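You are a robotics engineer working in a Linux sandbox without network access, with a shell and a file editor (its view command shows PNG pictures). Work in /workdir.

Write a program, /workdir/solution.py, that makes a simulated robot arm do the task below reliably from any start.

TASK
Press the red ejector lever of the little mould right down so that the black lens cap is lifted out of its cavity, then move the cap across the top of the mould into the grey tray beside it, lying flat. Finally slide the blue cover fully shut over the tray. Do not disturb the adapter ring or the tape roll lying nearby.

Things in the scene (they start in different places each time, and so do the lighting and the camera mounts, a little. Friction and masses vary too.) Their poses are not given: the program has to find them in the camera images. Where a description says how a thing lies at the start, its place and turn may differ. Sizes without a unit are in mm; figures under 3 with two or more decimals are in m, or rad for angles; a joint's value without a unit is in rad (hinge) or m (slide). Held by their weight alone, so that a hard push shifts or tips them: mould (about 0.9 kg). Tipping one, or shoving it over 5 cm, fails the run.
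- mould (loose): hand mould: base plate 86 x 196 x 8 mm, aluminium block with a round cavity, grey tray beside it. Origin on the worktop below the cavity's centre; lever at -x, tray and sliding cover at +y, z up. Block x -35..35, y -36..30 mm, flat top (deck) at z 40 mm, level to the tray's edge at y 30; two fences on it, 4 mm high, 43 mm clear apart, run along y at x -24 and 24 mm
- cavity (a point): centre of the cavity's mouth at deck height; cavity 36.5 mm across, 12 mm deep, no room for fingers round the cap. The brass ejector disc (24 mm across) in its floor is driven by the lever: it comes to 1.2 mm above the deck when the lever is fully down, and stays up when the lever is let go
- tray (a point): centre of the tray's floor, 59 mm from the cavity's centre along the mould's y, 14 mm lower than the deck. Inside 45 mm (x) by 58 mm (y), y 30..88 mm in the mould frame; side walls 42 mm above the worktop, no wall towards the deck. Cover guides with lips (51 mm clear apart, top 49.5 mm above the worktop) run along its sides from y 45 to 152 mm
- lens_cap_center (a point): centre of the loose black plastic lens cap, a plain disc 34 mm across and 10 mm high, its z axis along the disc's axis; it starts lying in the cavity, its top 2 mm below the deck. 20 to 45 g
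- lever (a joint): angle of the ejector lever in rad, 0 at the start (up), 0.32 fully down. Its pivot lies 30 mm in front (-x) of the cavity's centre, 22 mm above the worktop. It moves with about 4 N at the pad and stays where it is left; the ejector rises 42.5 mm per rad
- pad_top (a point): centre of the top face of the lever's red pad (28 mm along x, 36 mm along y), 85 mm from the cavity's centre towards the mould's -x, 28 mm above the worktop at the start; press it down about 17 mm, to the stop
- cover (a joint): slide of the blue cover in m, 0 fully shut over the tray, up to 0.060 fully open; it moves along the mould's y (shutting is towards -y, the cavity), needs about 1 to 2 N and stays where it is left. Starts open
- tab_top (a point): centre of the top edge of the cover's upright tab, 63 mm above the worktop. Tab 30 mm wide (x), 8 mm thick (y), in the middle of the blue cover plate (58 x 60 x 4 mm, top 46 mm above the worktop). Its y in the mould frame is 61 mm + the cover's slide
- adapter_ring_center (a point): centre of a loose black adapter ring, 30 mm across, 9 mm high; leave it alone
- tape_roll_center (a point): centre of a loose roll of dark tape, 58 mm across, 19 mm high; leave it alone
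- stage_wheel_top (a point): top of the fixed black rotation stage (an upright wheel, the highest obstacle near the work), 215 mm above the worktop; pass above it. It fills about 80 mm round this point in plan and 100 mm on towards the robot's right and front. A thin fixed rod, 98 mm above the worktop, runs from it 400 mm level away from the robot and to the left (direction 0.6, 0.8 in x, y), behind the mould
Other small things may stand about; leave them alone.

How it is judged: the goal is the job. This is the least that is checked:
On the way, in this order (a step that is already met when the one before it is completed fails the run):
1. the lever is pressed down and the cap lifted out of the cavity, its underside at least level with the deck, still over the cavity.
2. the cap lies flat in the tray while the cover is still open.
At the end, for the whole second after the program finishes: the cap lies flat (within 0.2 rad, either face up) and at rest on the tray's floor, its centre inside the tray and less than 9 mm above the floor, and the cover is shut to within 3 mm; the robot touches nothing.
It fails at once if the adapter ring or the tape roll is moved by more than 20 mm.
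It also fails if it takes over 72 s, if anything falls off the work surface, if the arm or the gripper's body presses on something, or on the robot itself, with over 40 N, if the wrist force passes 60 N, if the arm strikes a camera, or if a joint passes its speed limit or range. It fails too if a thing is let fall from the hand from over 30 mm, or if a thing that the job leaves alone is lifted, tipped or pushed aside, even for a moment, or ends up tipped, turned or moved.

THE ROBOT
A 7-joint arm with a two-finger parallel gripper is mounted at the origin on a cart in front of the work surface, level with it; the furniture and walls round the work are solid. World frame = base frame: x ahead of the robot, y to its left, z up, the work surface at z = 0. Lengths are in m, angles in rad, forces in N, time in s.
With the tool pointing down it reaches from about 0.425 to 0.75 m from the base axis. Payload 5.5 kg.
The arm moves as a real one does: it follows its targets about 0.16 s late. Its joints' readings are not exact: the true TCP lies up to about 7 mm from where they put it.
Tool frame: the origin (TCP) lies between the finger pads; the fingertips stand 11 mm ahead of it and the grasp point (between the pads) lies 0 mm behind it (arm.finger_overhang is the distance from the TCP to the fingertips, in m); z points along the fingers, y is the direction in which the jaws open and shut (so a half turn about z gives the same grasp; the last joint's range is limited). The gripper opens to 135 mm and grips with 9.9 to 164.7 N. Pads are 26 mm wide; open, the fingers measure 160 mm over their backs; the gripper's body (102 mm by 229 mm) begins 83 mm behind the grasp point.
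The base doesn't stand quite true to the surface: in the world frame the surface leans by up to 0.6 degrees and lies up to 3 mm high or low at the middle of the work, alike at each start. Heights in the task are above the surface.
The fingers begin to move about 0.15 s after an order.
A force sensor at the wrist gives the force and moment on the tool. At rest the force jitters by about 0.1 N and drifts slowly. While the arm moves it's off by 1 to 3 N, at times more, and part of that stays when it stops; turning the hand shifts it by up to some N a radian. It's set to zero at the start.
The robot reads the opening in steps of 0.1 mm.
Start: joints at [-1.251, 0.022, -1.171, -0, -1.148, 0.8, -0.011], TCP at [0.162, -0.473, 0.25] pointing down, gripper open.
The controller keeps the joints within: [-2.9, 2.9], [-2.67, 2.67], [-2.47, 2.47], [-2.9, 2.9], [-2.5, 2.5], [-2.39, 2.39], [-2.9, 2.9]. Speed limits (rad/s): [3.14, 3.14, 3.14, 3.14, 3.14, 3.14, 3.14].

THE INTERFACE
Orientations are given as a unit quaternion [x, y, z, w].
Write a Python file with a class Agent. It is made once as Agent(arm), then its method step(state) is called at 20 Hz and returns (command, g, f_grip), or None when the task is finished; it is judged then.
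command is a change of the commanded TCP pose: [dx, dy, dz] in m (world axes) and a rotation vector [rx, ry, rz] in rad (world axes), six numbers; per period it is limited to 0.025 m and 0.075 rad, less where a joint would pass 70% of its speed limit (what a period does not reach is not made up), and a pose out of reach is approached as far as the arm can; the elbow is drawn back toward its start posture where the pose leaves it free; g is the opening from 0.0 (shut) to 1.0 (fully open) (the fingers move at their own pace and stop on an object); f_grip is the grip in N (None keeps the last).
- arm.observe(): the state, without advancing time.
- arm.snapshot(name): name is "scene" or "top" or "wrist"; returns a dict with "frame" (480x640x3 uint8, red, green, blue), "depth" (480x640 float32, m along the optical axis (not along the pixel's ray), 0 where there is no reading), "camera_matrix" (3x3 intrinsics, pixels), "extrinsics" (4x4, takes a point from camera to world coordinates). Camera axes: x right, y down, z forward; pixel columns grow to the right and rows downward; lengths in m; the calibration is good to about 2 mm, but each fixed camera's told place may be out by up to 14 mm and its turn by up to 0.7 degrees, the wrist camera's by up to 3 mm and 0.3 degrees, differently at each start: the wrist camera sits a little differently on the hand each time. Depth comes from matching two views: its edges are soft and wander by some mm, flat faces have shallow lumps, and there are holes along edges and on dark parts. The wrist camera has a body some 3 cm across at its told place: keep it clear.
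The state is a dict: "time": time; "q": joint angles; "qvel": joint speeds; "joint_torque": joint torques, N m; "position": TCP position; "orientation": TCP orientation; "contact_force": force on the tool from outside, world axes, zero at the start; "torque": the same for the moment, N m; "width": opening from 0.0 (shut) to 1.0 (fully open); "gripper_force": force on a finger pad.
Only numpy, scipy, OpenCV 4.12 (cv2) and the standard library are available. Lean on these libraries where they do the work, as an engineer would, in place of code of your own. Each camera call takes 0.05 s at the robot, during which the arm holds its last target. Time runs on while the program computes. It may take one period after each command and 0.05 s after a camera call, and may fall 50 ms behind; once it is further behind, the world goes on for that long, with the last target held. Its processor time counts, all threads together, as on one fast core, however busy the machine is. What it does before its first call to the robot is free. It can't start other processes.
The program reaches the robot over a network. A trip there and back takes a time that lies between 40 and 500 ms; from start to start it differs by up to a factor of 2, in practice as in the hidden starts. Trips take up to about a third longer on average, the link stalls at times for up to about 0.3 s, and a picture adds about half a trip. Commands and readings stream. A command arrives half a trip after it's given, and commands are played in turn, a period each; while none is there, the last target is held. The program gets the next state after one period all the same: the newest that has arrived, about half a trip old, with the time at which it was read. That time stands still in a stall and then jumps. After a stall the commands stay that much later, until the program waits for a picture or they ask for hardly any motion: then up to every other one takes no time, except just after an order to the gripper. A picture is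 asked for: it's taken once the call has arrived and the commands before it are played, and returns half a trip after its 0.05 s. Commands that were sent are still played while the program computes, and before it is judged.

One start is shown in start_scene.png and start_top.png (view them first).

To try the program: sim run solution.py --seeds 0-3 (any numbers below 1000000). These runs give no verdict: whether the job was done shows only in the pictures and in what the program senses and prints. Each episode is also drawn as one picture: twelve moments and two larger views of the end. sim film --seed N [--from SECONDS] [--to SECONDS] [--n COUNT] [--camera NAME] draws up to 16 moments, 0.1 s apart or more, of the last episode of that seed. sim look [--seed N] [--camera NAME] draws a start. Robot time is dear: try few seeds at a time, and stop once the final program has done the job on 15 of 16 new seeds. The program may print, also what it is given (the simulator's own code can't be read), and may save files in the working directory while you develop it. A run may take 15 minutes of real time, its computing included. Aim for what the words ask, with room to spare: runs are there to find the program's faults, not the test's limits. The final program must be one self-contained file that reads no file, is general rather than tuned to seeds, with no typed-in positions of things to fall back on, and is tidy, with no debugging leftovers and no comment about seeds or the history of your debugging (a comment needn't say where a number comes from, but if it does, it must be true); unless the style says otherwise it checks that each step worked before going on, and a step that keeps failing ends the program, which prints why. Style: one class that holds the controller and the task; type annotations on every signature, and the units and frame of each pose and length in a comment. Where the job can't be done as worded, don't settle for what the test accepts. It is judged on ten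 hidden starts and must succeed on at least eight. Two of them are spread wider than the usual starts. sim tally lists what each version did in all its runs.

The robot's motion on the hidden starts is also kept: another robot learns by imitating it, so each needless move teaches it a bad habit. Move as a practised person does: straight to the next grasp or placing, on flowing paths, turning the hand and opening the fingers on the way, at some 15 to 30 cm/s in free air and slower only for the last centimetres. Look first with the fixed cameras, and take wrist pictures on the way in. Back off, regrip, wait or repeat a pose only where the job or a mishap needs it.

View /workdir/start_scene.png

View /workdir/start_top.png

```bash
cd /workdir; ls -la; sim --help; sim run --help; sim look --help; sim film --help; nproc; python3 -V
```

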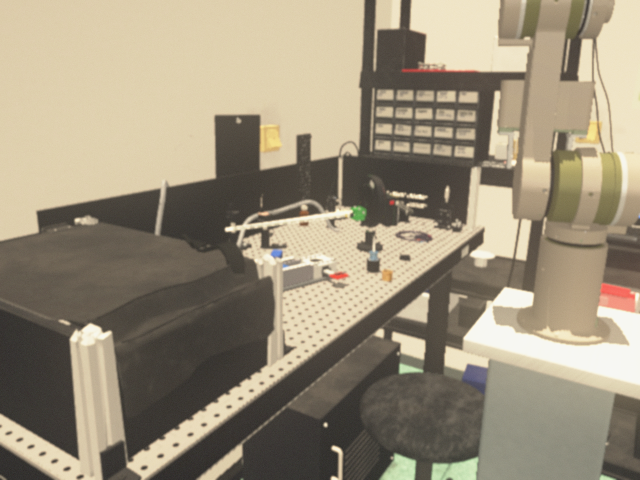

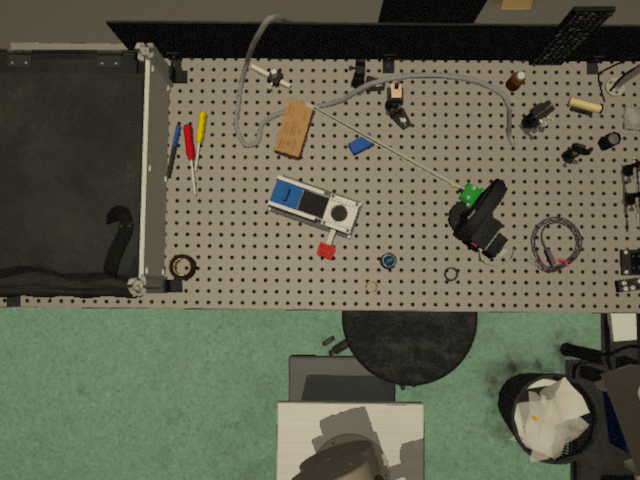

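```text
total 944
drwxr-xr-x  3 agent agent   4096 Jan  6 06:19 .
drwxr-xr-x 23 root  root    4096 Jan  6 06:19 ..
drwxr-xr-x  2 agent agent   4096 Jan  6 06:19 pics
-rw-r--r--  1 agent agent 439918 Jan  1  1970 start_scene.png
-rw-r--r--  1 agent agent 510605 Jan  1  1970 start_top.png
usage: sim [-h] {run,look,film,tally} ...

positional arguments:
  {run,look,film,tally}

options:
  -h, --help            show this help message and exit
usage: sim run [-h] [--seeds SEEDS] [--film] program

positional arguments:
  program

options:
  -h, --help     show this help message and exit
  --seeds SEEDS
  --film
usage: sim look [-h] [--seed SEED] [--camera CAMERA]

options:
  -h, --help       show this help message and exit
  --seed SEED
  --camera CAMERA
usage: sim film [-h] [--seed SEED] [--from START] [--to STOP] [--n N]
                [--camera CAMERA]

options:
  -h, --help       show this help message and exit
  --seed SEED
  --from START
  --to STOP
  --n N
  --camera CAMERA
4
Python 3.13.15
```

```bash
cd /workdir; for s in 1 2 3 4 5 6; do sim look --seed $s --camera top; done; sim look --seed 1 --camera wrist; ls pics; sim tally; python3 -c "import cv2, scipy, numpy; print(cv2.__version__, scipy.__version__, numpy.__version__)"; python3 -c "import matplotlib"
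```

```text
picture: /workdir/pics/look_1.png
picture: /workdir/pics/look_2.png
picture: /workdir/pics/look_3.png
picture: /workdir/pics/look_4.png
picture: /workdir/pics/look_5.png
picture: /workdir/pics/look_6.png
picture: /workdir/pics/look_7.png
look_1.png
look_2.png
look_3.png
look_4.png
look_5.png
look_6.png
look_7.png
no runs yet
4.12.0 1.16.1 2.3.5
Traceback (most recent call last):
  File "<string>", line 1, in <module>
    import matplotlib
ModuleNotFoundError: No module named 'matplotlib'
```

```bash
cd /workdir; python3 -c "
import cv2,numpy as np
ims=[cv2.imread(f'pics/look_{i}.png') for i in range(1,7)]
print(ims[0].shape)
cv2.imwrite('m.png',np.vstack([np.hstack(ims[:3]),np.hstack(ims[3:])]))"
```

View /workdir/m.png

View /workdir/pics/look_7.png

```text
(480, 640, 3)
```

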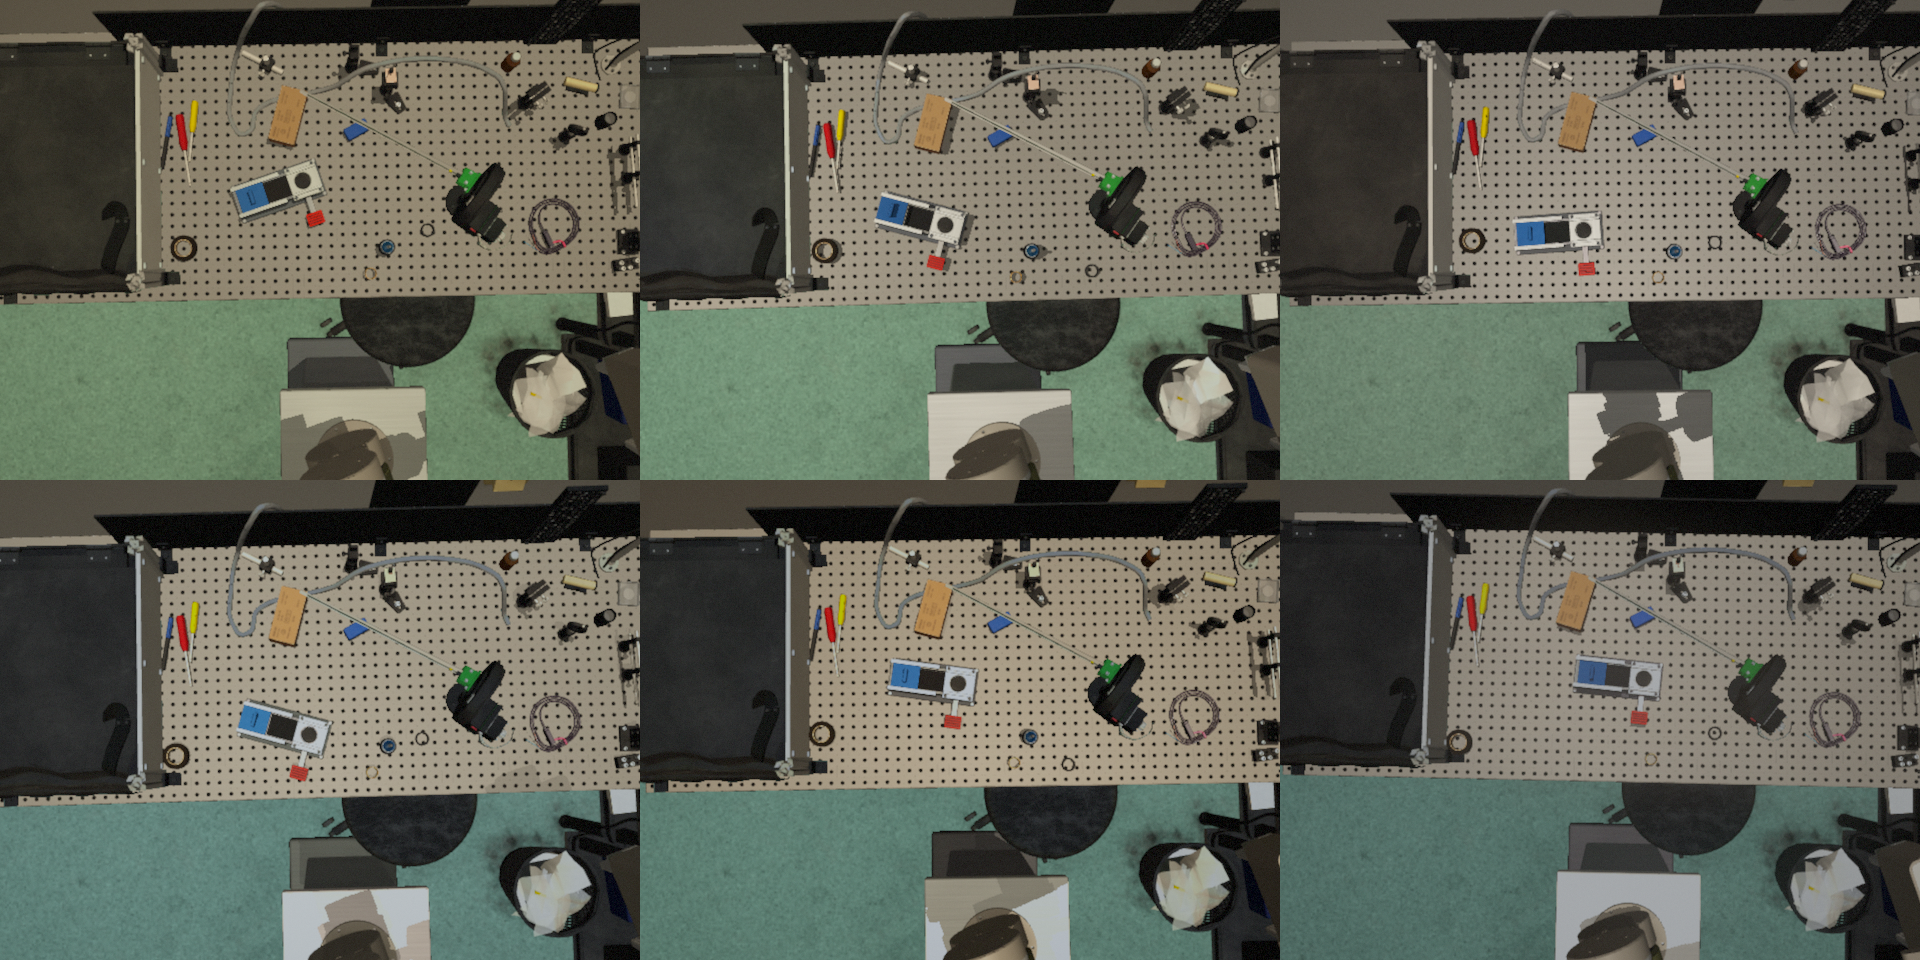

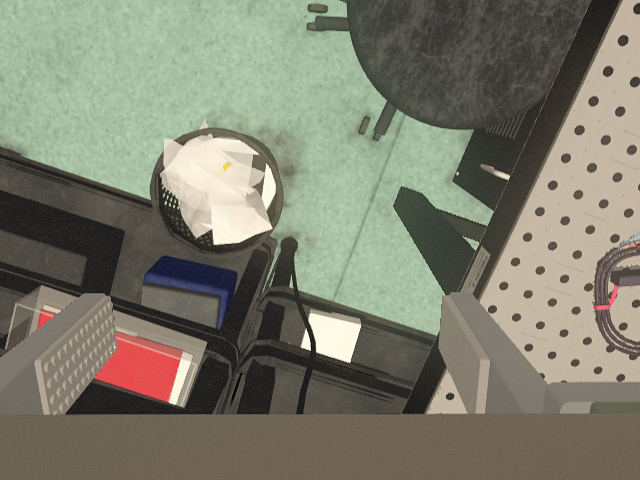

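```bash
cd /workdir; mkdir -p data; cat > probe0.py <<'E'
import numpy as np, pickle, time
class Agent:
    def __init__(s, arm):
        s.arm=arm
        print([a for a in dir(arm) if not a.startswith('_')], arm.finger_overhang)
    def step(s, st):
        print(st)
        d={'st':st}
        for n in ('top','scene','wrist'):
            d[n]=s.arm.snapshot(n); print(n, s.arm.observe()['time'], d[n].keys()); print(d[n]['camera_matrix'], d[n]['extrinsics'])
        pickle.dump(d,open(f'data/p0_{int(time.time()*1000)}.pkl','wb'))
        return None
E
sim run probe0.py --seeds 1-2; ls data pics
```

```text
seed 1: ran (2.72 s, 0.1 s of it while the program computed)
  peaks (forces smoothed over 0.04 s; joint_speed as a share of its limit): {'wrist_N': 0.03, 'joint_speed': 0.0}
  printed:
    ['MotionError', 'finger_overhang', 'observe', 'snapshot'] 0.011
    {'time': 0.0, 'q': array([-1.25139430e+00,  2.29870489e-02, -1.17156777e+00,  5.79425647e-05,
           -1.14814609e+00,  8.00215339e-01, -1.14098009e-02]), 'qvel': array([-0.0024288 , -0.00015411,  0.00313339,  0.0025035 ,  0.00198245,
            0.00252184,  0.00137168]), 'joint_torque': array([-1.25909231e-01, -3.97999636e+01,  3.95363644e+01, -2.20392268e+00,
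            4.13795694e+00, -4.80505541e-02,  5.54399179e-03]), 'position': array([ 0.16230914, -0.47255295,  0.24896031]), 'orientation': array([ 5.81020045e-01,  8.13888978e-01,  4.12389039e-04, -5.18304003e-04]), 'contact_force': array([0., 0., 0.]), 'torque': array([ 0.00217442, -0.00497498,  0.0014719 ]), 'gripper_force': 0.0, 'width': 0.9998520272269903}
    top 0.3917 dict_keys(['frame', 'depth', 'camera_matrix', 'extrinsics'])
    [[659.85868761   0.         323.08150112]
     [  0.         659.85868761 237.02883885]
     [  0.           0.           1.        ]] [[-0.01902003 -0.99925905  0.03346021  0.42544475]
     [-0.99981483  0.01910711  0.00228484  0.0725642 ]
     [-0.00292247 -0.03341056 -0.99943744  1.44876035]
     [ 0.          0.          0.          1.        ]]
    scene 0.7917 dict_keys(['frame', 'depth', 'camera_matrix', 'extrinsics'])
    [[528.46409961   0.         333.41833138]
     [  0.         528.46409961 227.8740163 ]
     [  0.           0.           1.        ]] [[-0.85360549 -0.12564031  0.50554148 -0.08178632]
     [-0.52081459  0.22536397 -0.82338524  1.06779511]
     [-0.01048046 -0.96613953 -0.25780723  0.43501309]
     [ 0.          0.          0.          1.        ]]
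    wrist 1.2917 dict_keys(['frame', 'depth', 'camera_matrix', 'extrinsics'])
    [[505.70010885   0.         324.45422894]
     [  0.         505.70010885 242.92553592]
     [  0.           0.           1.        ]] [[ 9.45585403e-01  3.12127764e-01  9.18939861e-02  1.49560483e-01]
     [ 3.25373229e-01 -9.06469170e-01 -2.69157771e-01 -3.81437790e-01]
     [-7.12547817e-04  2.84411502e-01 -9.58702034e-01  4.31585340e-01]
     [ 0.00000000e+00  0.00000000e+00  0.00000000e+00  1.00000000e+00]]
seed 2: ran (2.34 s, 0.09 s of it while the program computed)
  peaks (forces smoothed over 0.04 s; joint_speed as a share of its limit): {'wrist_N': 0.03, 'joint_speed': 0.0}
  printed:
    ['MotionError', 'finger_overhang', 'observe', 'snapshot'] 0.011
    {'time': 0.0, 'q': array([-1.25136258e+00,  2.29878553e-02, -1.17155262e+00,  7.91965260e-05,
           -1.14817172e+00,  8.00234240e-01, -1.13940999e-02]), 'qvel': array([ 0.00193653,  0.001025  ,  0.00171365, -0.00220757,  0.00161763,
            0.00101393,  0.00045816]), 'joint_torque': array([-1.26835149e-01, -3.98055392e+01,  3.95272858e+01, -2.21121972e+00,
            4.13421015e+00, -4.99712594e-02, -9.31225590e-04]), 'position': array([ 0.16232946, -0.47253009,  0.24896457]), 'orientation': array([ 5.81010340e-01,  8.13895894e-01,  4.29261640e-04, -5.24665406e-04]), 'contact_force': array([0., 0., 0.]), 'torque': array([ 0.00054762,  0.00285697, -0.00155601]), 'gripper_force': 0.0, 'width': 0.9998520272269903}
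    top 0.3583 dict_keys(['frame', 'depth', 'camera_matrix', 'extrinsics'])
    [[659.85868761   0.         323.08150112]
     [  0.         659.85868761 237.02883885]
     [  0.           0.           1.        ]] [[-0.03066604 -0.99778947  0.05895564  0.41867402]
     [-0.99947698  0.03121674  0.00844249  0.06108005]
     [-0.01026423 -0.05866591 -0.9982249   1.48651695]
     [ 0.          0.          0.          1.        ]]
    scene 0.6167 dict_keys(['frame', 'depth', 'camera_matrix', 'extrinsics'])
    [[528.46409961   0.         333.41833138]
     [  0.         528.46409961 227.8740163 ]
     [  0.           0.           1.        ]] [[-0.8594393  -0.1326141   0.49373839 -0.10865516]
     [-0.51122669  0.22930013 -0.82829265  1.05319951]
     [-0.00337099 -0.9642795  -0.2648654   0.44057476]
     [ 0.          0.          0.          1.        ]]
    wrist 0.9583 dict_keys(['frame', 'depth', 'camera_matrix', 'extrinsics'])
    [[505.70010885   0.         324.45422894]
     [  0.         505.70010885 242.92553592]
     [  0.           0.           1.        ]] [[ 9.45585286e-01  3.12128077e-01  9.18941271e-02  1.49558029e-01]
     [ 3.25373569e-01 -9.06469077e-01 -2.69157674e-01 -3.81439022e-01]
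     [-7.12482596e-04  2.84411456e-01 -9.58702048e-01  4.31584704e-01]
     [ 0.00000000e+00  0.00000000e+00  0.00000000e+00  1.00000000e+00]]
2 run
data:
p0_1799216447148.pkl
p0_1799216447706.pkl

pics:
look_1.png
look_2.png
look_3.png
look_4.png
look_5.png
look_6.png
look_7.png
```

```bash
cd /workdir; cat > v0.py <<'E'
import pickle,glob,numpy as np,cv2
from scipy.spatial.transform import Rotation as R
def cloud(s):
    d=s['depth'];K=s['camera_matrix'];T=s['extrinsics']
    v,u=np.mgrid[:480,:640]
    P=np.stack([(u-K[0,2])/K[0,0]*d,(v-K[1,2])/K[1,1]*d,d],-1)
    return P@T[:3,:3].T+T[:3,3]
if __name__=='__main__':
  rows=[]
  for f in sorted(glob.glob('data/p0*')):
    d=pickle.load(open(f,'rb'));st=d['st']
    Rt=R.from_quat(st['orientation']).as_matrix();T=d['wrist']['extrinsics']
    print(Rt);print(Rt.T@T[:3,:3],Rt.T@(T[:3,3]-st['position']))
    s=d['top'];P=cloud(s)
    z=cv2.applyColorMap(np.clip((P[...,2]+.02)/.15*255,0,255).astype(np.uint8),cv2.COLORMAP_JET);z[s['depth']==0]=0
    rows.append(np.hstack([cv2.resize(a[100:310,130:530],None,fx=2.4,fy=2.4,interpolation=cv2.INTER_CUBIC) for a in (s['frame'][...,::-1],z)]))
    for (u,v) in [(390,247),(370,275),(470,190),(150,270),(150,170),(316,218),(485,200)]: print(u,v,P[v,u].round(3))
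    P=cloud(d['wrist']);Pt=(P-st['position'])@Rt
    for (u,v) in [(80,340),(100,305),(470,340),(460,300),(320,440)]: print(u,v,d['wrist']['depth'][v,u],Pt[v,u].round(4))
  cv2.imwrite('m.png',np.vstack(rows))
E
python3 v0.py
```

View /workdir/m.png

```text
[[-3.24853420e-01  9.45764310e-01 -3.55235137e-04]
 [ 9.45763409e-01  3.24853602e-01  1.30842062e-03]
 [ 1.35285694e-03  8.90765195e-05 -9.99999081e-01]]
[[ 5.48838741e-04 -9.58316389e-01 -2.85708587e-01]
 [ 9.99999528e-01  7.55185799e-04 -6.12051771e-04]
 [ 8.02302311e-04 -2.85708116e-01  9.58316351e-01]] [ 0.0905465   0.01752876 -0.18249624]
390 247 [ 0.478 -0.072  0.042]
370 275 [ 0.418 -0.028  0.012]
470 190 [ 0.588 -0.237  0.115]
150 270 [0.441 0.42  0.17 ]
150 170 [0.641 0.415 0.179]
316 218 [0.546 0.087 0.049]
485 200 [ 0.556 -0.243  0.214]
80 340 0.17458847 [ 0.0085 -0.0669 -0.0248]
100 305 0.19789235 [ 0.0107 -0.0704  0.0001]
470 340 0.17548017 [ 0.0082  0.068  -0.0239]
460 300 0.20270833 [0.0107 0.0718 0.0053]
320 440 0.088365205 [ 0.0323  0.0167 -0.1077]
[[-3.24830877e-01  9.45772049e-01 -3.64471234e-04]
 [ 9.45771194e-01  3.24831074e-01  1.27356782e-03]
 [ 1.32289643e-03  6.89877562e-05 -9.99999123e-01]]
[[ 5.72348697e-04 -9.58324918e-01 -2.85679934e-01]
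 [ 9.99999530e-01  7.71981535e-04 -5.86182974e-04]
 [ 7.82293385e-04 -2.85679464e-01  9.58324909e-01]] [ 0.09055684  0.01755231 -0.18250419]
390 247 [ 0.448 -0.064  0.063]
370 275 [ 0.389 -0.025  0.006]
470 190 [0.425 0.073 1.449]
150 270 [0.41  0.43  0.103]
150 170 [0.616 0.43  0.093]
316 218 [0.515 0.09  0.021]
485 200 [ 0.532 -0.234  0.195]
80 340 0.18160273 [ 0.0052 -0.0703 -0.0185]
100 305 0.19897646 [ 0.0103 -0.0709  0.0011]
470 340 0.16839571 [ 0.0115  0.0659 -0.0303]
460 300 0.19987188 [0.0119 0.071  0.0026]
320 440 0.08667112 [ 0.0334  0.0168 -0.1091]
```

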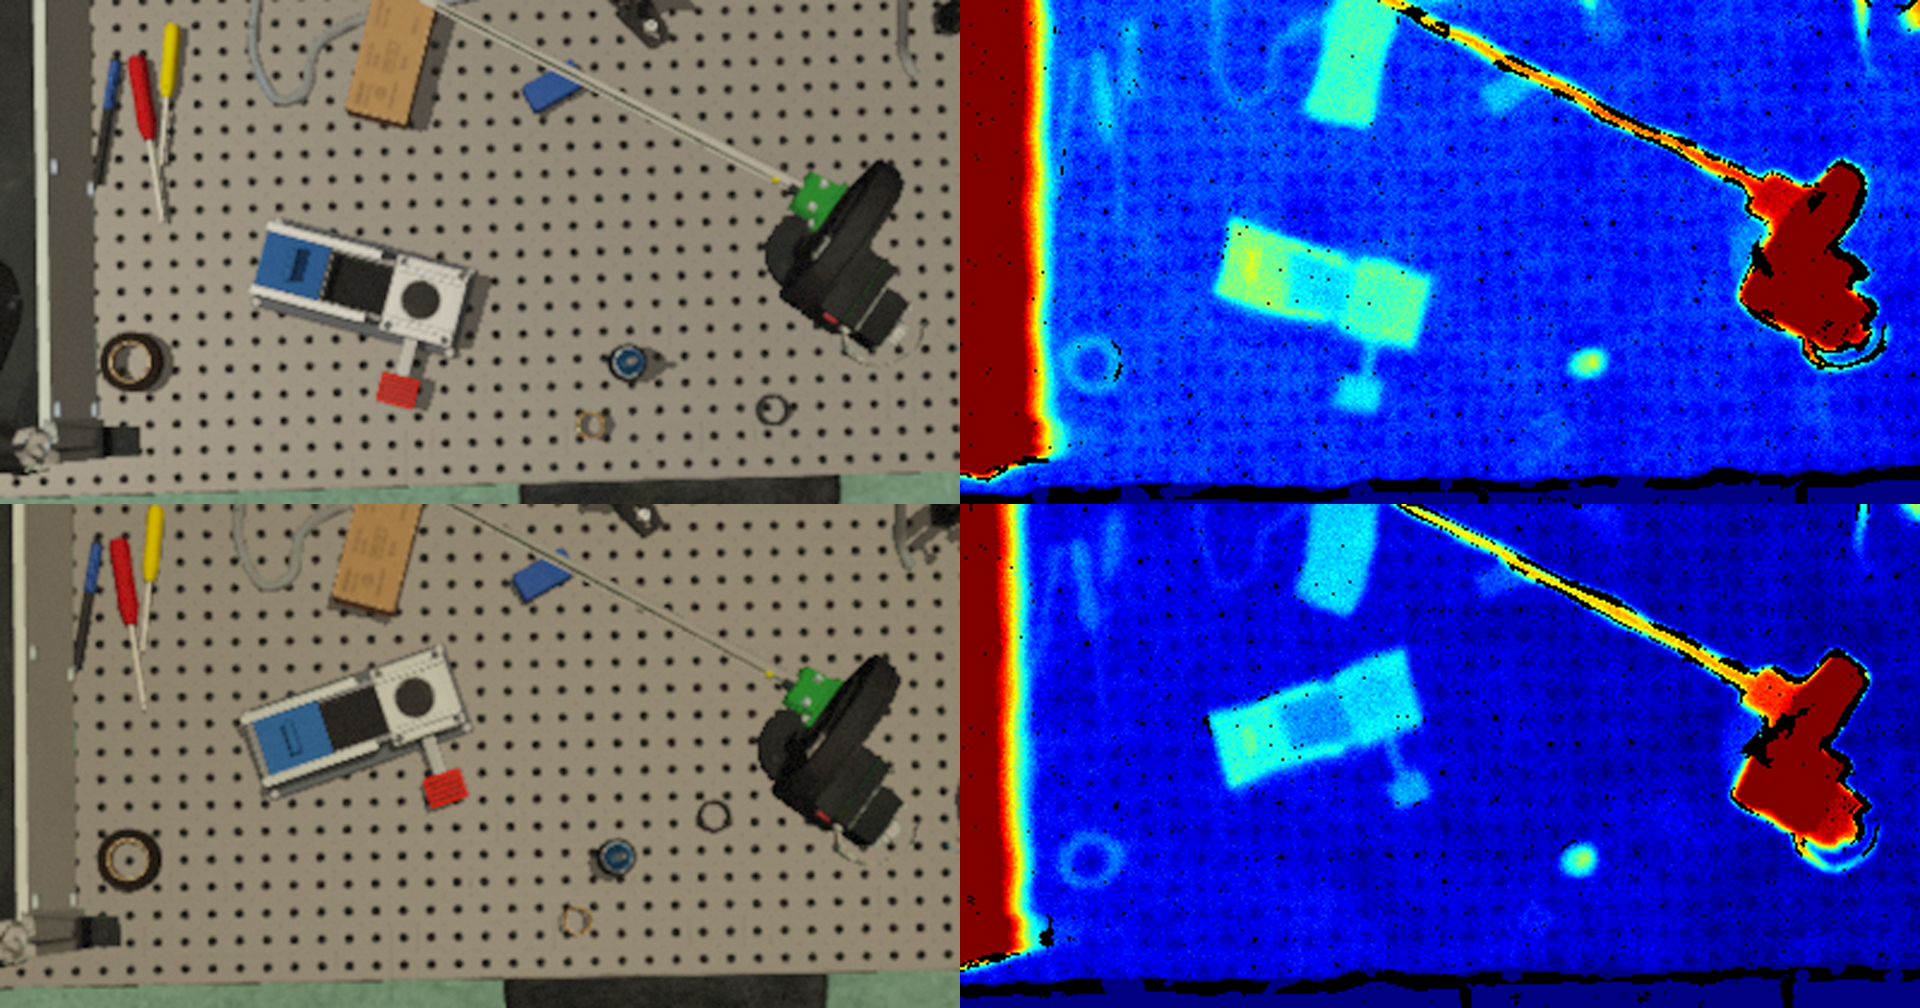

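```bash
cd /workdir; cat > probe1.py <<'E'
import numpy as np, pickle, time, cv2
from scipy.spatial.transform import Rotation as R
def cloud(s):
    d=s['depth'];K=s['camera_matrix'];T=s['extrinsics']
    v,u=np.mgrid[:480,:640]
    P=np.stack([(u-K[0,2])/K[0,0]*d,(v-K[1,2])/K[1,1]*d,d],-1)
    return P@T[:3,:3].T+T[:3,3]
def blobs(s,m,lo,hi):
    n,lab,st,c=cv2.connectedComponentsWithStats(m.astype(np.uint8))
    P=cloud(s);out=[]
    for i in range(1,n):
        if st[i,4]<30: continue
        k=(lab==i)&(s['depth']>0)
        if k.sum()<10: continue
        a=st[i,4]*(np.median(s['depth'][k])/s['camera_matrix'][0,0])**2
        if lo<a<hi: out.append((P[k].mean(0),a))
    return out
def coarse(s):
    h=cv2.cvtColor(cv2.GaussianBlur(s['frame'],(3,3),0),cv2.COLOR_RGB2HSV)
    red=blobs(s,((h[...,0]<8)|(h[...,0]>170))&(h[...,1]>110)&(h[...,2]>60),6e-4,1.6e-3)
    blue=blobs(s,(h[...,0]>98)&(h[...,0]<120)&(h[...,1]>90)&(h[...,2]>40),2e-3,4.5e-3)
    r,b=min(((r[0],b[0]) for r in red for b in blue),key=lambda p:abs(np.linalg.norm((p[0]-p[1])[:2])-.148))
    d=b-r;yaw=np.arctan2(d[1],d[0])-np.arctan2(121,85)
    o=r+R.from_euler('z',yaw).apply([.085,0,0]);o[2]=0
    print(red,blue,o,yaw)
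    return o,yaw
class Agent:
    def __init__(s, arm):
        s.arm=arm;s.gen=None;s.log=[];s.pics=[];s.g=1.
    def step(s, st):
        s.st=st
        if s.gen is None:
            s.p=st['position'].copy();s.R=R.from_quat(st['orientation']);s.gen=s.run()
        s.log.append((st,s.p.copy(),s.g))
        try: p,r=next(s.gen)
        except StopIteration:
            pickle.dump((s.log,s.pics),open(f'data/p1_{int(time.time()*1000)}.pkl','wb'));return None
        c=np.r_[p-s.p,(r*s.R.inv()).as_rotvec()];s.p=p;s.R=r
        return c,s.g,20.
    def snap(s,n='wrist'):
        x=s.arm.snapshot(n);x['st']=s.arm.observe();x['i']=len(s.log);s.pics.append(x);return x
    def move(s,p,r,T,arc=False):
        p0=s.p;r0=s.R;rv=(r*r0.inv()).as_rotvec();n=int(T*20)
        pol=lambda p:np.array([np.hypot(p[0],p[1]),np.arctan2(p[1],p[0]),p[2]])
        for i in range(1,n+1):
            u=i/n;u=u*u*(3-2*u)
            if arc:
                a=pol(p0)+(pol(p)-pol(p0))*u;q=np.array([a[0]*np.cos(a[1]),a[0]*np.sin(a[1]),a[2]])
            else:q=p0+(p-p0)*u
            yield q,R.from_rotvec(rv*u)*r0
    def wait(s,T):
        for i in range(int(T*20)): yield s.p,s.R
    def run(s):
        s.snap()
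        o,yaw=coarse(s.snap('top'))
        Rm=R.from_euler('z',yaw);Rt=Rm*R.from_euler('y',np.pi)
        W=lambda *p:o+Rm.apply(np.array(p)/1000)
        s.g=0
        yield from s.move(W(-92,-45,200),Rt,3.5,True)
        s.snap()
        yield from s.wait(1)
        s.snap()
        yield from s.move(W(-92,0,120),Rt,1)
        yield from s.wait(1)
        s.snap()
        s.g=.4
        yield from s.move(W(0,0,110),Rt,1)
        yield from s.wait(1)
        s.snap()
        s.g=.27
        yield from s.move(W(0,70,100),Rt,1)
        yield from s.wait(1)
        s.snap()
        yield from s.move(np.array([.44,.1,.12]),Rt,1.5)
        yield from s.move(np.array([.36,.08,.12]),Rt,2)
        yield from s.wait(1)
        s.snap('scene')
        print(s.p,s.st)
E
sim run probe1.py --seeds 4; ls pics
```

```text
seed 4: ran (19.96 s, 0.06 s of it while the program computed)
  peaks (forces smoothed over 0.04 s; joint_speed as a share of its limit): {'wrist_N': 1.29, 'joint_speed': 0.2}
  printed:
    [(array([0.71270265, 0.36576077, 0.00608449]), np.float64(0.0014830086102796854)), (array([0.3964418 , 0.12158003, 0.01457825]), np.float64(0.0010257248257007448))] [(array([0.51371663, 0.2109531 , 0.03570308]), np.float64(0.0029022393617815644))] [0.47746194 0.09587524 0.        ] -0.3072192728805526
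    [0.36 0.08 0.12] {'time': 18.075, 'q': array([ 2.03360661e-01, -3.66849514e-01, -1.76127805e+00, -2.35690026e-05,
           -1.27129157e+00,  4.74643228e-01,  5.10555035e-01]), 'qvel': array([-1.48184620e-03, -1.96249264e-03,  6.31367395e-04,  9.10717120e-04,
           -3.09644946e-03, -8.66710843e-05, -1.63013247e-03]), 'joint_torque': array([-11.35409578, -52.00559538,  24.81708309,   3.12110689,
             0.6145108 ,  -2.68662643,  -0.91761809]), 'position': array([0.35991074, 0.08001462, 0.12047061]), 'orientation': array([1.52995960e-01, 9.88226623e-01, 2.03905828e-04, 5.79967504e-04]), 'contact_force': array([ 0.82390944, -0.07867833,  0.10832214]), 'torque': array([-0.02677038, -0.00968831, -0.00648786]), 'gripper_force': 0.0, 'width': 0.27034625628884285}
seed 4 drawn, picture: /workdir/pics/film_3_4.png
1 run
film_3_4.png
look_1.png
look_2.png
look_3.png
look_4.png
look_5.png
look_6.png
look_7.png
```

View /workdir/pics/film_3_4.png

```bash
cd /workdir; cat > v1.py <<'E'
import pickle,glob,numpy as np,cv2
np.set_printoptions(precision=4,suppress=True,linewidth=200)
log,pics=pickle.load(open(sorted(glob.glob('data/p1*'))[-1],'rb'))
ims=[p['frame'][...,::-1] for p in pics[2:8]]
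cv2.imwrite('m.png',np.vstack([np.hstack(ims[:3]),np.hstack(ims[3:])]))
for p in pics: print(p['i'],p['st']['time'],p['st']['position'],p['extrinsics'][:3,3])
for i,(st,p,g) in enumerate(log):
    if i%3==0: print(i,round(st['time'],3),p,(st['position']-p)*1000,st['contact_force'].round(2),round(st['width'],3))
E
python3 v1.py
```

View /workdir/m.png

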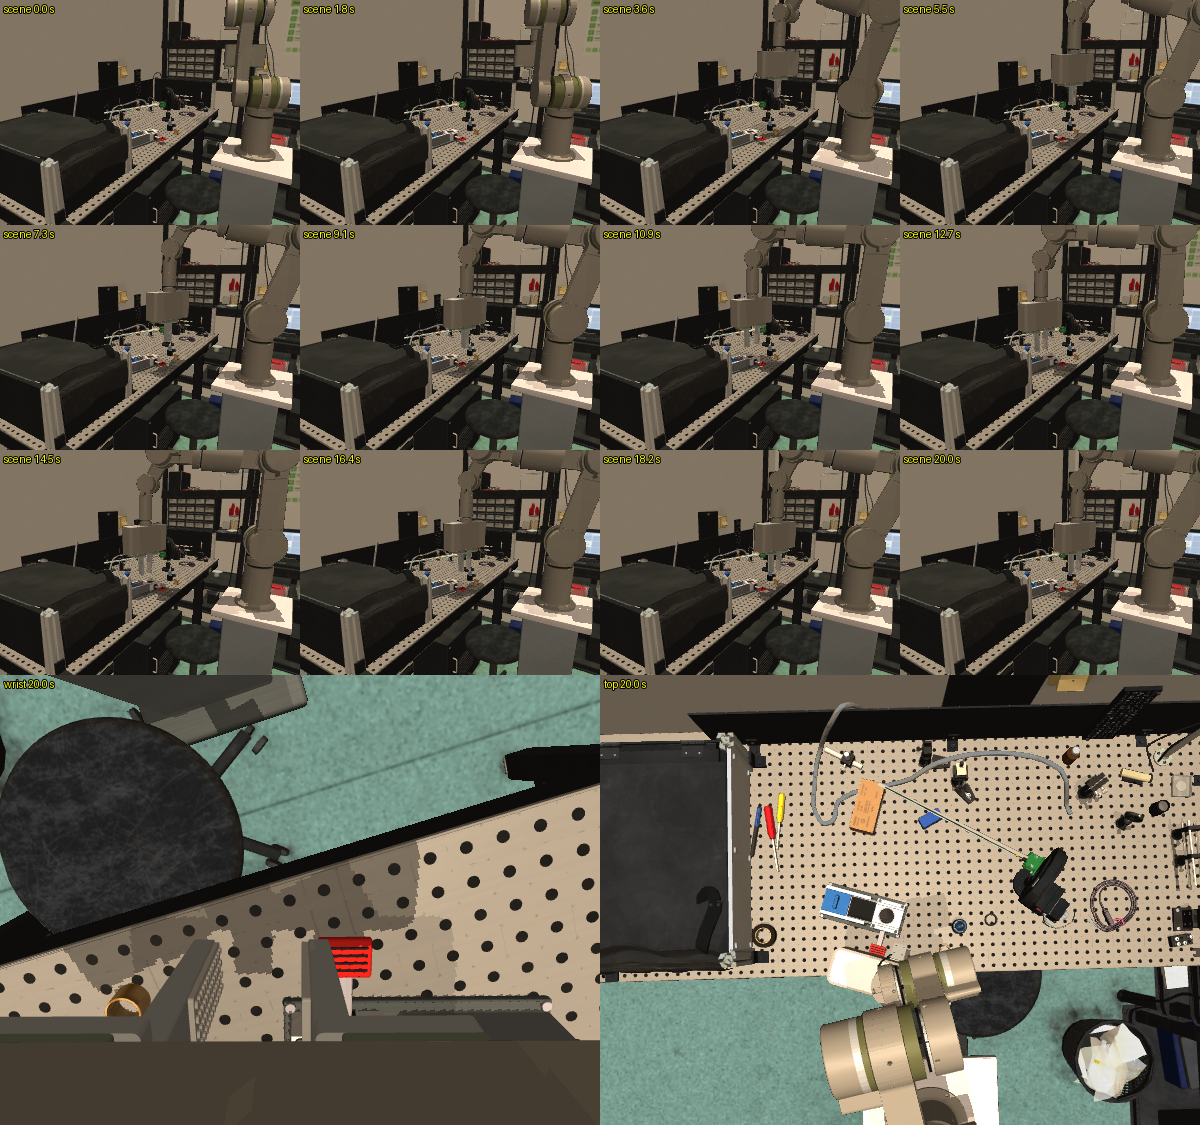

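```text
1 0.3167 [ 0.1623 -0.4726  0.249 ] [ 0.1496 -0.3814  0.4316]
1 0.6583 [ 0.1623 -0.4726  0.249 ] [0.4293 0.0696 1.4419]
71 4.8083 [0.3763 0.0804 0.2006] [0.2967 0.122  0.3833]
91 6.2917 [0.3761 0.0801 0.2004] [0.2949 0.1244 0.3828]
131 8.775 [0.3904 0.1232 0.1204] [0.3089 0.1675 0.3027]
171 11.2083 [0.4775 0.096  0.1106] [0.3963 0.14   0.293 ]
211 13.625 [0.499  0.1619 0.1006] [0.4176 0.2065 0.283 ]
301 18.55 [0.3598 0.08   0.1204] [-0.0909  1.075   0.4638]
0 0.0 [ 0.1623 -0.4726  0.249 ] [0. 0. 0.] [0. 0. 0.] 1.0
3 0.908 [ 0.1658 -0.4707  0.2487] [-3.4724 -1.8588  0.274 ] [-0.05  0.2   0.  ] 1.0
6 1.042 [ 0.1757 -0.4652  0.2479] [-13.3707  -7.3305   1.0112] [-0.04 -0.01 -0.13] 1.0
9 1.192 [ 0.191  -0.4561  0.2467] [-28.5805 -16.4462   2.2148] [-0.66  0.02 -0.1 ] 0.968
12 1.333 [ 0.2109 -0.4431  0.2451] [-44.6113 -28.1239   3.8173] [-0.13 -0.26  0.42] 0.778
15 1.492 [ 0.234  -0.4261  0.2432] [-56.8866 -38.8848   5.1375] [ 0.3  -0.03 -2.16] 0.542
18 1.625 [ 0.2592 -0.4049  0.2409] [-68.121  -51.607    6.3147] [-0.55 -1.3  -0.  ] 0.342
21 1.792 [ 0.2853 -0.3796  0.2384] [-72.0267 -62.278    7.1677] [ 1.   -0.26 -0.54] 0.093
24 1.942 [ 0.3109 -0.3504  0.2356] [-74.4912 -74.276    7.9592] [-0.15 -1.63  1.23] 0.004
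27 2.058 [ 0.335  -0.3175  0.2327] [-79.1206 -90.8579   9.1297] [ 1.27 -0.01  1.67] 0.003
30 2.242 [ 0.3566 -0.2817  0.2297] [-69.0991 -96.0828   9.114 ] [-0.46 -1.09  0.  ] 0.003
33 2.383 [ 0.3749 -0.2436  0.2266] [ -63.3744 -106.4804    9.6602] [ 1.19 -1.18 -1.17] 0.003
36 2.533 [ 0.3894 -0.2043  0.2234] [ -53.8967 -113.0953    9.9092] [-0.96 -0.27  0.41] 0.003
39 2.7 [ 0.3999 -0.1645  0.2203] [ -40.628  -112.9036    9.6813] [ 1.1  -1.41 -0.78] 0.003
42 2.858 [ 0.4063 -0.1254  0.2172] [ -28.3205 -111.6919    9.4802] [ 0.78 -1.26 -1.34] 0.003
45 3.008 [ 0.4089 -0.0878  0.2143] [ -17.1468 -109.7388    9.3135] [ 0.8   1.26 -0.81] 0.003
48 3.15 [ 0.4083 -0.0527  0.2115] [  -7.2327 -107.4219    9.1942] [ 0.69 -0.04  1.29] 0.003
51 3.3 [ 0.405  -0.0207  0.2089] [   1.9781 -100.4449    8.7748] [ 2.24 -0.21  0.89] 0.003
54 3.45 [0.3999 0.0075 0.2065] [  9.2615 -91.4138   8.189 ] [ 3.37 -1.02  0.24] 0.003
57 3.6 [0.3939 0.0316 0.2044] [ 14.3358 -80.7266   7.5249] [1.75 1.96 0.46] 0.003
60 3.758 [0.3877 0.0512 0.2027] [ 16.7002 -67.1415   6.5339] [0.7  0.36 0.41] 0.003
63 3.9 [0.3823 0.066  0.2014] [ 17.1894 -55.8354   5.6908] [-0.71 -0.47 -1.53] 0.003
66 3.967 [0.3783 0.0759 0.2005] [ 18.5309 -54.6928   5.6602] [ 0.36 -1.41 -1.2 ] 0.003
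69 4.158 [0.3763 0.0805 0.2   ] [ 12.6491 -32.5644   3.7702] [-0.05 -1.68 -0.41] 0.003
72 4.933 [0.3762 0.0808 0.2   ] [ 0.0498 -0.034   0.5519] [ 0.79 -0.29  0.34] 0.003
75 5.083 [0.3762 0.0808 0.2   ] [0.0011 0.0388 0.5437] [ 0.83 -0.25 -0.16] 0.003
78 5.217 [0.3762 0.0808 0.2   ] [-0.0016  0.0568  0.5472] [ 0.87 -0.33 -0.16] 0.003
81 5.375 [0.3762 0.0808 0.2   ] [-0.0407  0.0305  0.513 ] [ 0.68 -0.19  0.06] 0.003
84 5.525 [0.3762 0.0808 0.2   ] [-0.0959  0.0411  0.4712] [ 0.82 -0.31  0.02] 0.003
87 5.683 [0.3762 0.0808 0.2   ] [-0.0784 -0.3291  0.4715] [ 0.89 -0.12  0.27] 0.003
90 5.825 [0.3762 0.0808 0.2   ] [-0.0095 -0.7238  0.4696] [ 0.87 -0.24  0.05] 0.003
93 6.45 [0.377  0.0834 0.1951] [-0.9194 -3.3587  5.2788] [ 0.85 -0.22 -0.01] 0.003
96 6.592 [0.3791 0.0901 0.1827] [ -3.0591 -10.0142  17.7154] [ 0.63 -0.11  0.04] 0.003
99 6.742 [0.3819 0.099  0.166 ] [ -5.9156 -17.9887  33.1945] [ 0.63 -0.04  0.46] 0.003
102 6.883 [0.385  0.1086 0.1482] [ -8.704  -23.8725  45.0725] [0.94 0.25 0.46] 0.003
105 7.025 [0.3876 0.117  0.1325] [ -7.7897 -25.1771  48.6707] [ 1.   -0.17  0.92] 0.003
108 7.15 [0.3894 0.1225 0.1222] [ -7.0619 -23.419   44.3902] [ 0.98 -1.37 -0.31] 0.003
111 7.35 [0.3898 0.1237 0.12  ] [ -3.675  -12.7485  23.4537] [ 1.38 -0.73 -0.01] 0.003
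114 7.5 [0.3898 0.1237 0.12  ] [-1.4008 -5.4583  9.5969] [ 0.18 -0.33  0.02] 0.003
117 7.633 [0.3898 0.1237 0.12  ] [-0.2579 -1.8448  2.7414] [ 0.56  0.44 -0.37] 0.003
120 7.8 [0.3898 0.1237 0.12  ] [ 0.0823 -0.7775  0.844 ] [ 0.96 -0.16 -0.13] 0.003
123 7.933 [0.3898 0.1237 0.12  ] [ 0.2068 -0.6492  0.6897] [ 0.68 -0.02 -0.04] 0.003
126 8.075 [0.3898 0.1237 0.12  ] [ 0.2793 -0.6297  0.5992] [ 0.71 -0.26 -0.17] 0.003
129 8.25 [0.3898 0.1237 0.12  ] [ 0.3309 -0.5881  0.5066] [ 0.89 -0.16 -0.02] 0.003
132 8.883 [0.3922 0.1229 0.1197] [-1.9123  0.2933  0.6487] [ 0.75 -0.15  0.03] 0.003
135 9.042 [0.4035 0.1193 0.1184] [-13.1429   3.8353   1.9219] [ 0.58 -0.25 -0.  ] 0.003
138 9.183 [0.4206 0.1139 0.1165] [-30.0424   9.3756   3.6875] [0.11 0.05 0.9 ] 0.005
141 9.333 [0.4402 0.1077 0.1143] [-45.2825  14.6873   2.4373] [-0.2   0.18  0.2 ] 0.177
144 9.492 [0.4585 0.1019 0.1122] [-48.5906  15.8181   4.3397] [ 1.47 -0.19  0.21] 0.378
147 9.625 [0.4721 0.0976 0.1106] [-48.8839  15.4215   5.3103] [ 0.64 -0.19  0.55] 0.399
150 9.775 [0.4775 0.0959 0.11  ] [-35.6896  11.0849   4.3083] [ 0.7  -0.79  1.3 ] 0.4
153 9.942 [0.4775 0.0959 0.11  ] [-16.4712   4.8253   2.1531] [ 1.38 -0.86  0.44] 0.4
156 10.075 [0.4775 0.0959 0.11  ] [-5.6192  1.2113  0.9877] [ 0.36 -0.98 -0.15] 0.4
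159 10.242 [0.4775 0.0959 0.11  ] [-0.8273  0.2097  0.4579] [ 0.79  0.36 -0.14] 0.4
162 10.383 [0.4775 0.0959 0.11  ] [-0.2087  0.1302  0.5277] [ 0.57 -0.27  0.18] 0.4
165 10.533 [0.4775 0.0959 0.11  ] [-0.1236  0.128   0.5482] [ 0.25 -0.4   0.18] 0.4
168 10.675 [0.4775 0.0959 0.11  ] [-0.0462  0.1303  0.5717] [ 0.6  -0.4   0.15] 0.4
171 11.258 [0.4776 0.0964 0.1099] [-0.1002 -0.3581  0.6742] [ 0.35 -0.28  0.32] 0.4
174 11.392 [0.4797 0.1028 0.109 ] [-2.1256 -6.8508  1.6357] [ 0.31 -0.24  0.02] 0.4
177 11.525 [0.4834 0.1147 0.1072] [ -5.9241 -18.6798   3.3766] [ 0.41 -0.22 -0.04] 0.4
180 11.683 [0.488  0.1292 0.105 ] [ -9.9264 -32.8365   5.1681] [ 0.66 -0.98  0.18] 0.32
183 11.85 [0.4927 0.1438 0.1028] [-11.0672 -38.4019   5.9461] [ 0.24 -1.57  0.54] 0.271
186 12.0 [0.4964 0.1557 0.101 ] [-10.8835 -36.5614   5.8744] [ 1.1  -1.59  0.7 ] 0.27
189 12.15 [0.4985 0.1621 0.1001] [ -8.586  -27.9163   4.6581] [ 0.27 -0.26  0.41] 0.27
192 12.3 [0.4986 0.1626 0.1   ] [ -4.7771 -15.0814   2.796 ] [-0.43 -0.42 -0.76] 0.27
195 12.45 [0.4986 0.1626 0.1   ] [-1.6834 -5.008   1.2689] [ 0.72 -0.17 -0.13] 0.27
198 12.592 [0.4986 0.1626 0.1   ] [-0.4282 -0.7915  0.6003] [ 0.69  0.24 -0.1 ] 0.27
201 12.75 [0.4986 0.1626 0.1   ] [-0.1503  0.0156  0.5578] [ 0.32 -0.3   0.28] 0.27
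204 12.9 [0.4986 0.1626 0.1   ] [-0.0749  0.0343  0.5677] [ 0.58 -0.38  0.19] 0.27
207 13.042 [0.4986 0.1626 0.1   ] [-0.0217  0.0651  0.5985] [ 0.66 -0.44  0.19] 0.27
210 13.2 [0.4986 0.1626 0.1   ] [0.0154 0.0541 0.6028] [ 0.66 -0.38  0.19] 0.27
213 13.767 [0.497  0.1608 0.1006] [2.0095 1.1089 0.0865] [ 0.35 -0.36 -0.03] 0.27
216 13.908 [0.4925 0.1561 0.1021] [ 6.5017  5.874  -1.3897] [ 0.46 -0.47  0.01] 0.27
219 14.05 [0.486  0.1491 0.1043] [12.9766 12.8497 -3.6462] [1.27 0.08 0.18] 0.27
222 14.225 [0.478  0.1406 0.107 ] [17.2139 20.0963 -5.6481] [0.88 0.59 0.11] 0.27
225 14.375 [0.4693 0.1313 0.11  ] [20.8404 23.7649 -6.5799] [ 0.57 -0.18  0.3 ] 0.27
228 14.525 [0.4606 0.122  0.113 ] [22.4664 24.3916 -7.0183] [ 0.99 -0.92  1.16] 0.27
231 14.675 [0.4527 0.1135 0.1157] [22.3456 23.4008 -6.8557] [ 0.33  0.5  -0.2 ] 0.27
234 14.8 [0.4461 0.1065 0.1179] [22.2587 23.0129 -6.8417] [ 0.61 -1.12  0.67] 0.27
237 14.975 [0.4416 0.1018 0.1194] [17.612  17.8894 -5.3239] [ 0.62  0.04 -0.24] 0.27
240 15.125 [0.44 0.1  0.12] [11.6764 11.5509 -3.2647] [ 0.95  0.36 -0.44] 0.27
243 15.242 [0.4387 0.0997 0.12  ] [ 8.0002  6.6362 -1.612 ] [ 0.77 -1.06  0.11] 0.27
246 15.375 [0.4351 0.0988 0.12  ] [ 7.5099  3.2006 -0.2462] [ 0.76 -0.67  0.21] 0.27
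249 15.558 [0.4297 0.0974 0.12  ] [10.6352  2.1601  0.4904] [ 0.67 -0.6  -0.07] 0.27
252 15.725 [0.4227 0.0957 0.12  ] [15.3779  3.1426  0.4812] [ 0.82 -0.69  0.29] 0.27
255 15.858 [0.4147 0.0937 0.12  ] [19.9579  4.2734  0.5322] [ 0.99 -0.83  0.22] 0.27
258 15.983 [0.406  0.0915 0.12  ] [24.1459  5.3031  0.5453] [ 0.52 -0.68 -0.38] 0.27
261 16.133 [0.397  0.0893 0.12  ] [26.3382  5.8646  0.5596] [ 0.92 -0.33 -0.39] 0.27
264 16.3 [0.3882 0.087  0.12  ] [26.3418  5.8546  0.5725] [ 0.48 -0.81 -0.33] 0.27
267 16.467 [0.3799 0.085  0.12  ] [25.0284  5.5122  0.608 ] [-0.14 -0.46  0.27] 0.27
270 16.6 [0.3725 0.0831 0.12  ] [24.4521  5.3849  0.6197] [ 1.19 -1.97 -0.35] 0.27
273 16.767 [0.3665 0.0816 0.12  ] [20.7541  4.4513  0.6063] [ 1.42 -0.17  0.13] 0.27
276 16.883 [0.3622 0.0806 0.12  ] [18.58    3.9111  0.5894] [0.33 0.51 0.2 ] 0.27
279 17.067 [0.3601 0.08   0.12  ] [11.8253  2.2232  0.6047] [ 1.08 -0.05  0.29] 0.27
282 17.208 [0.36 0.08 0.12] [6.5016 0.903  0.5968] [ 0.66 -0.19  0.62] 0.27
285 17.35 [0.36 0.08 0.12] [ 2.6329 -0.0631  0.598 ] [ 0.73 -0.08  0.58] 0.27
288 17.525 [0.36 0.08 0.12] [0.3586 0.1451 0.5585] [ 0.59  0.12 -0.06] 0.27
291 17.675 [0.36 0.08 0.12] [0.1282 0.0713 0.5575] [ 0.99 -0.33  0.17] 0.27
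294 17.792 [0.36 0.08 0.12] [0.0173 0.0406 0.502 ] [ 0.94 -0.06 -0.02] 0.27
297 17.967 [0.36 0.08 0.12] [-0.0506  0.0499  0.4744] [ 0.77 -0.15  0.22] 0.27
300 18.075 [0.36 0.08 0.12] [-0.0893  0.0146  0.4706] [ 0.82 -0.08  0.11] 0.27
```

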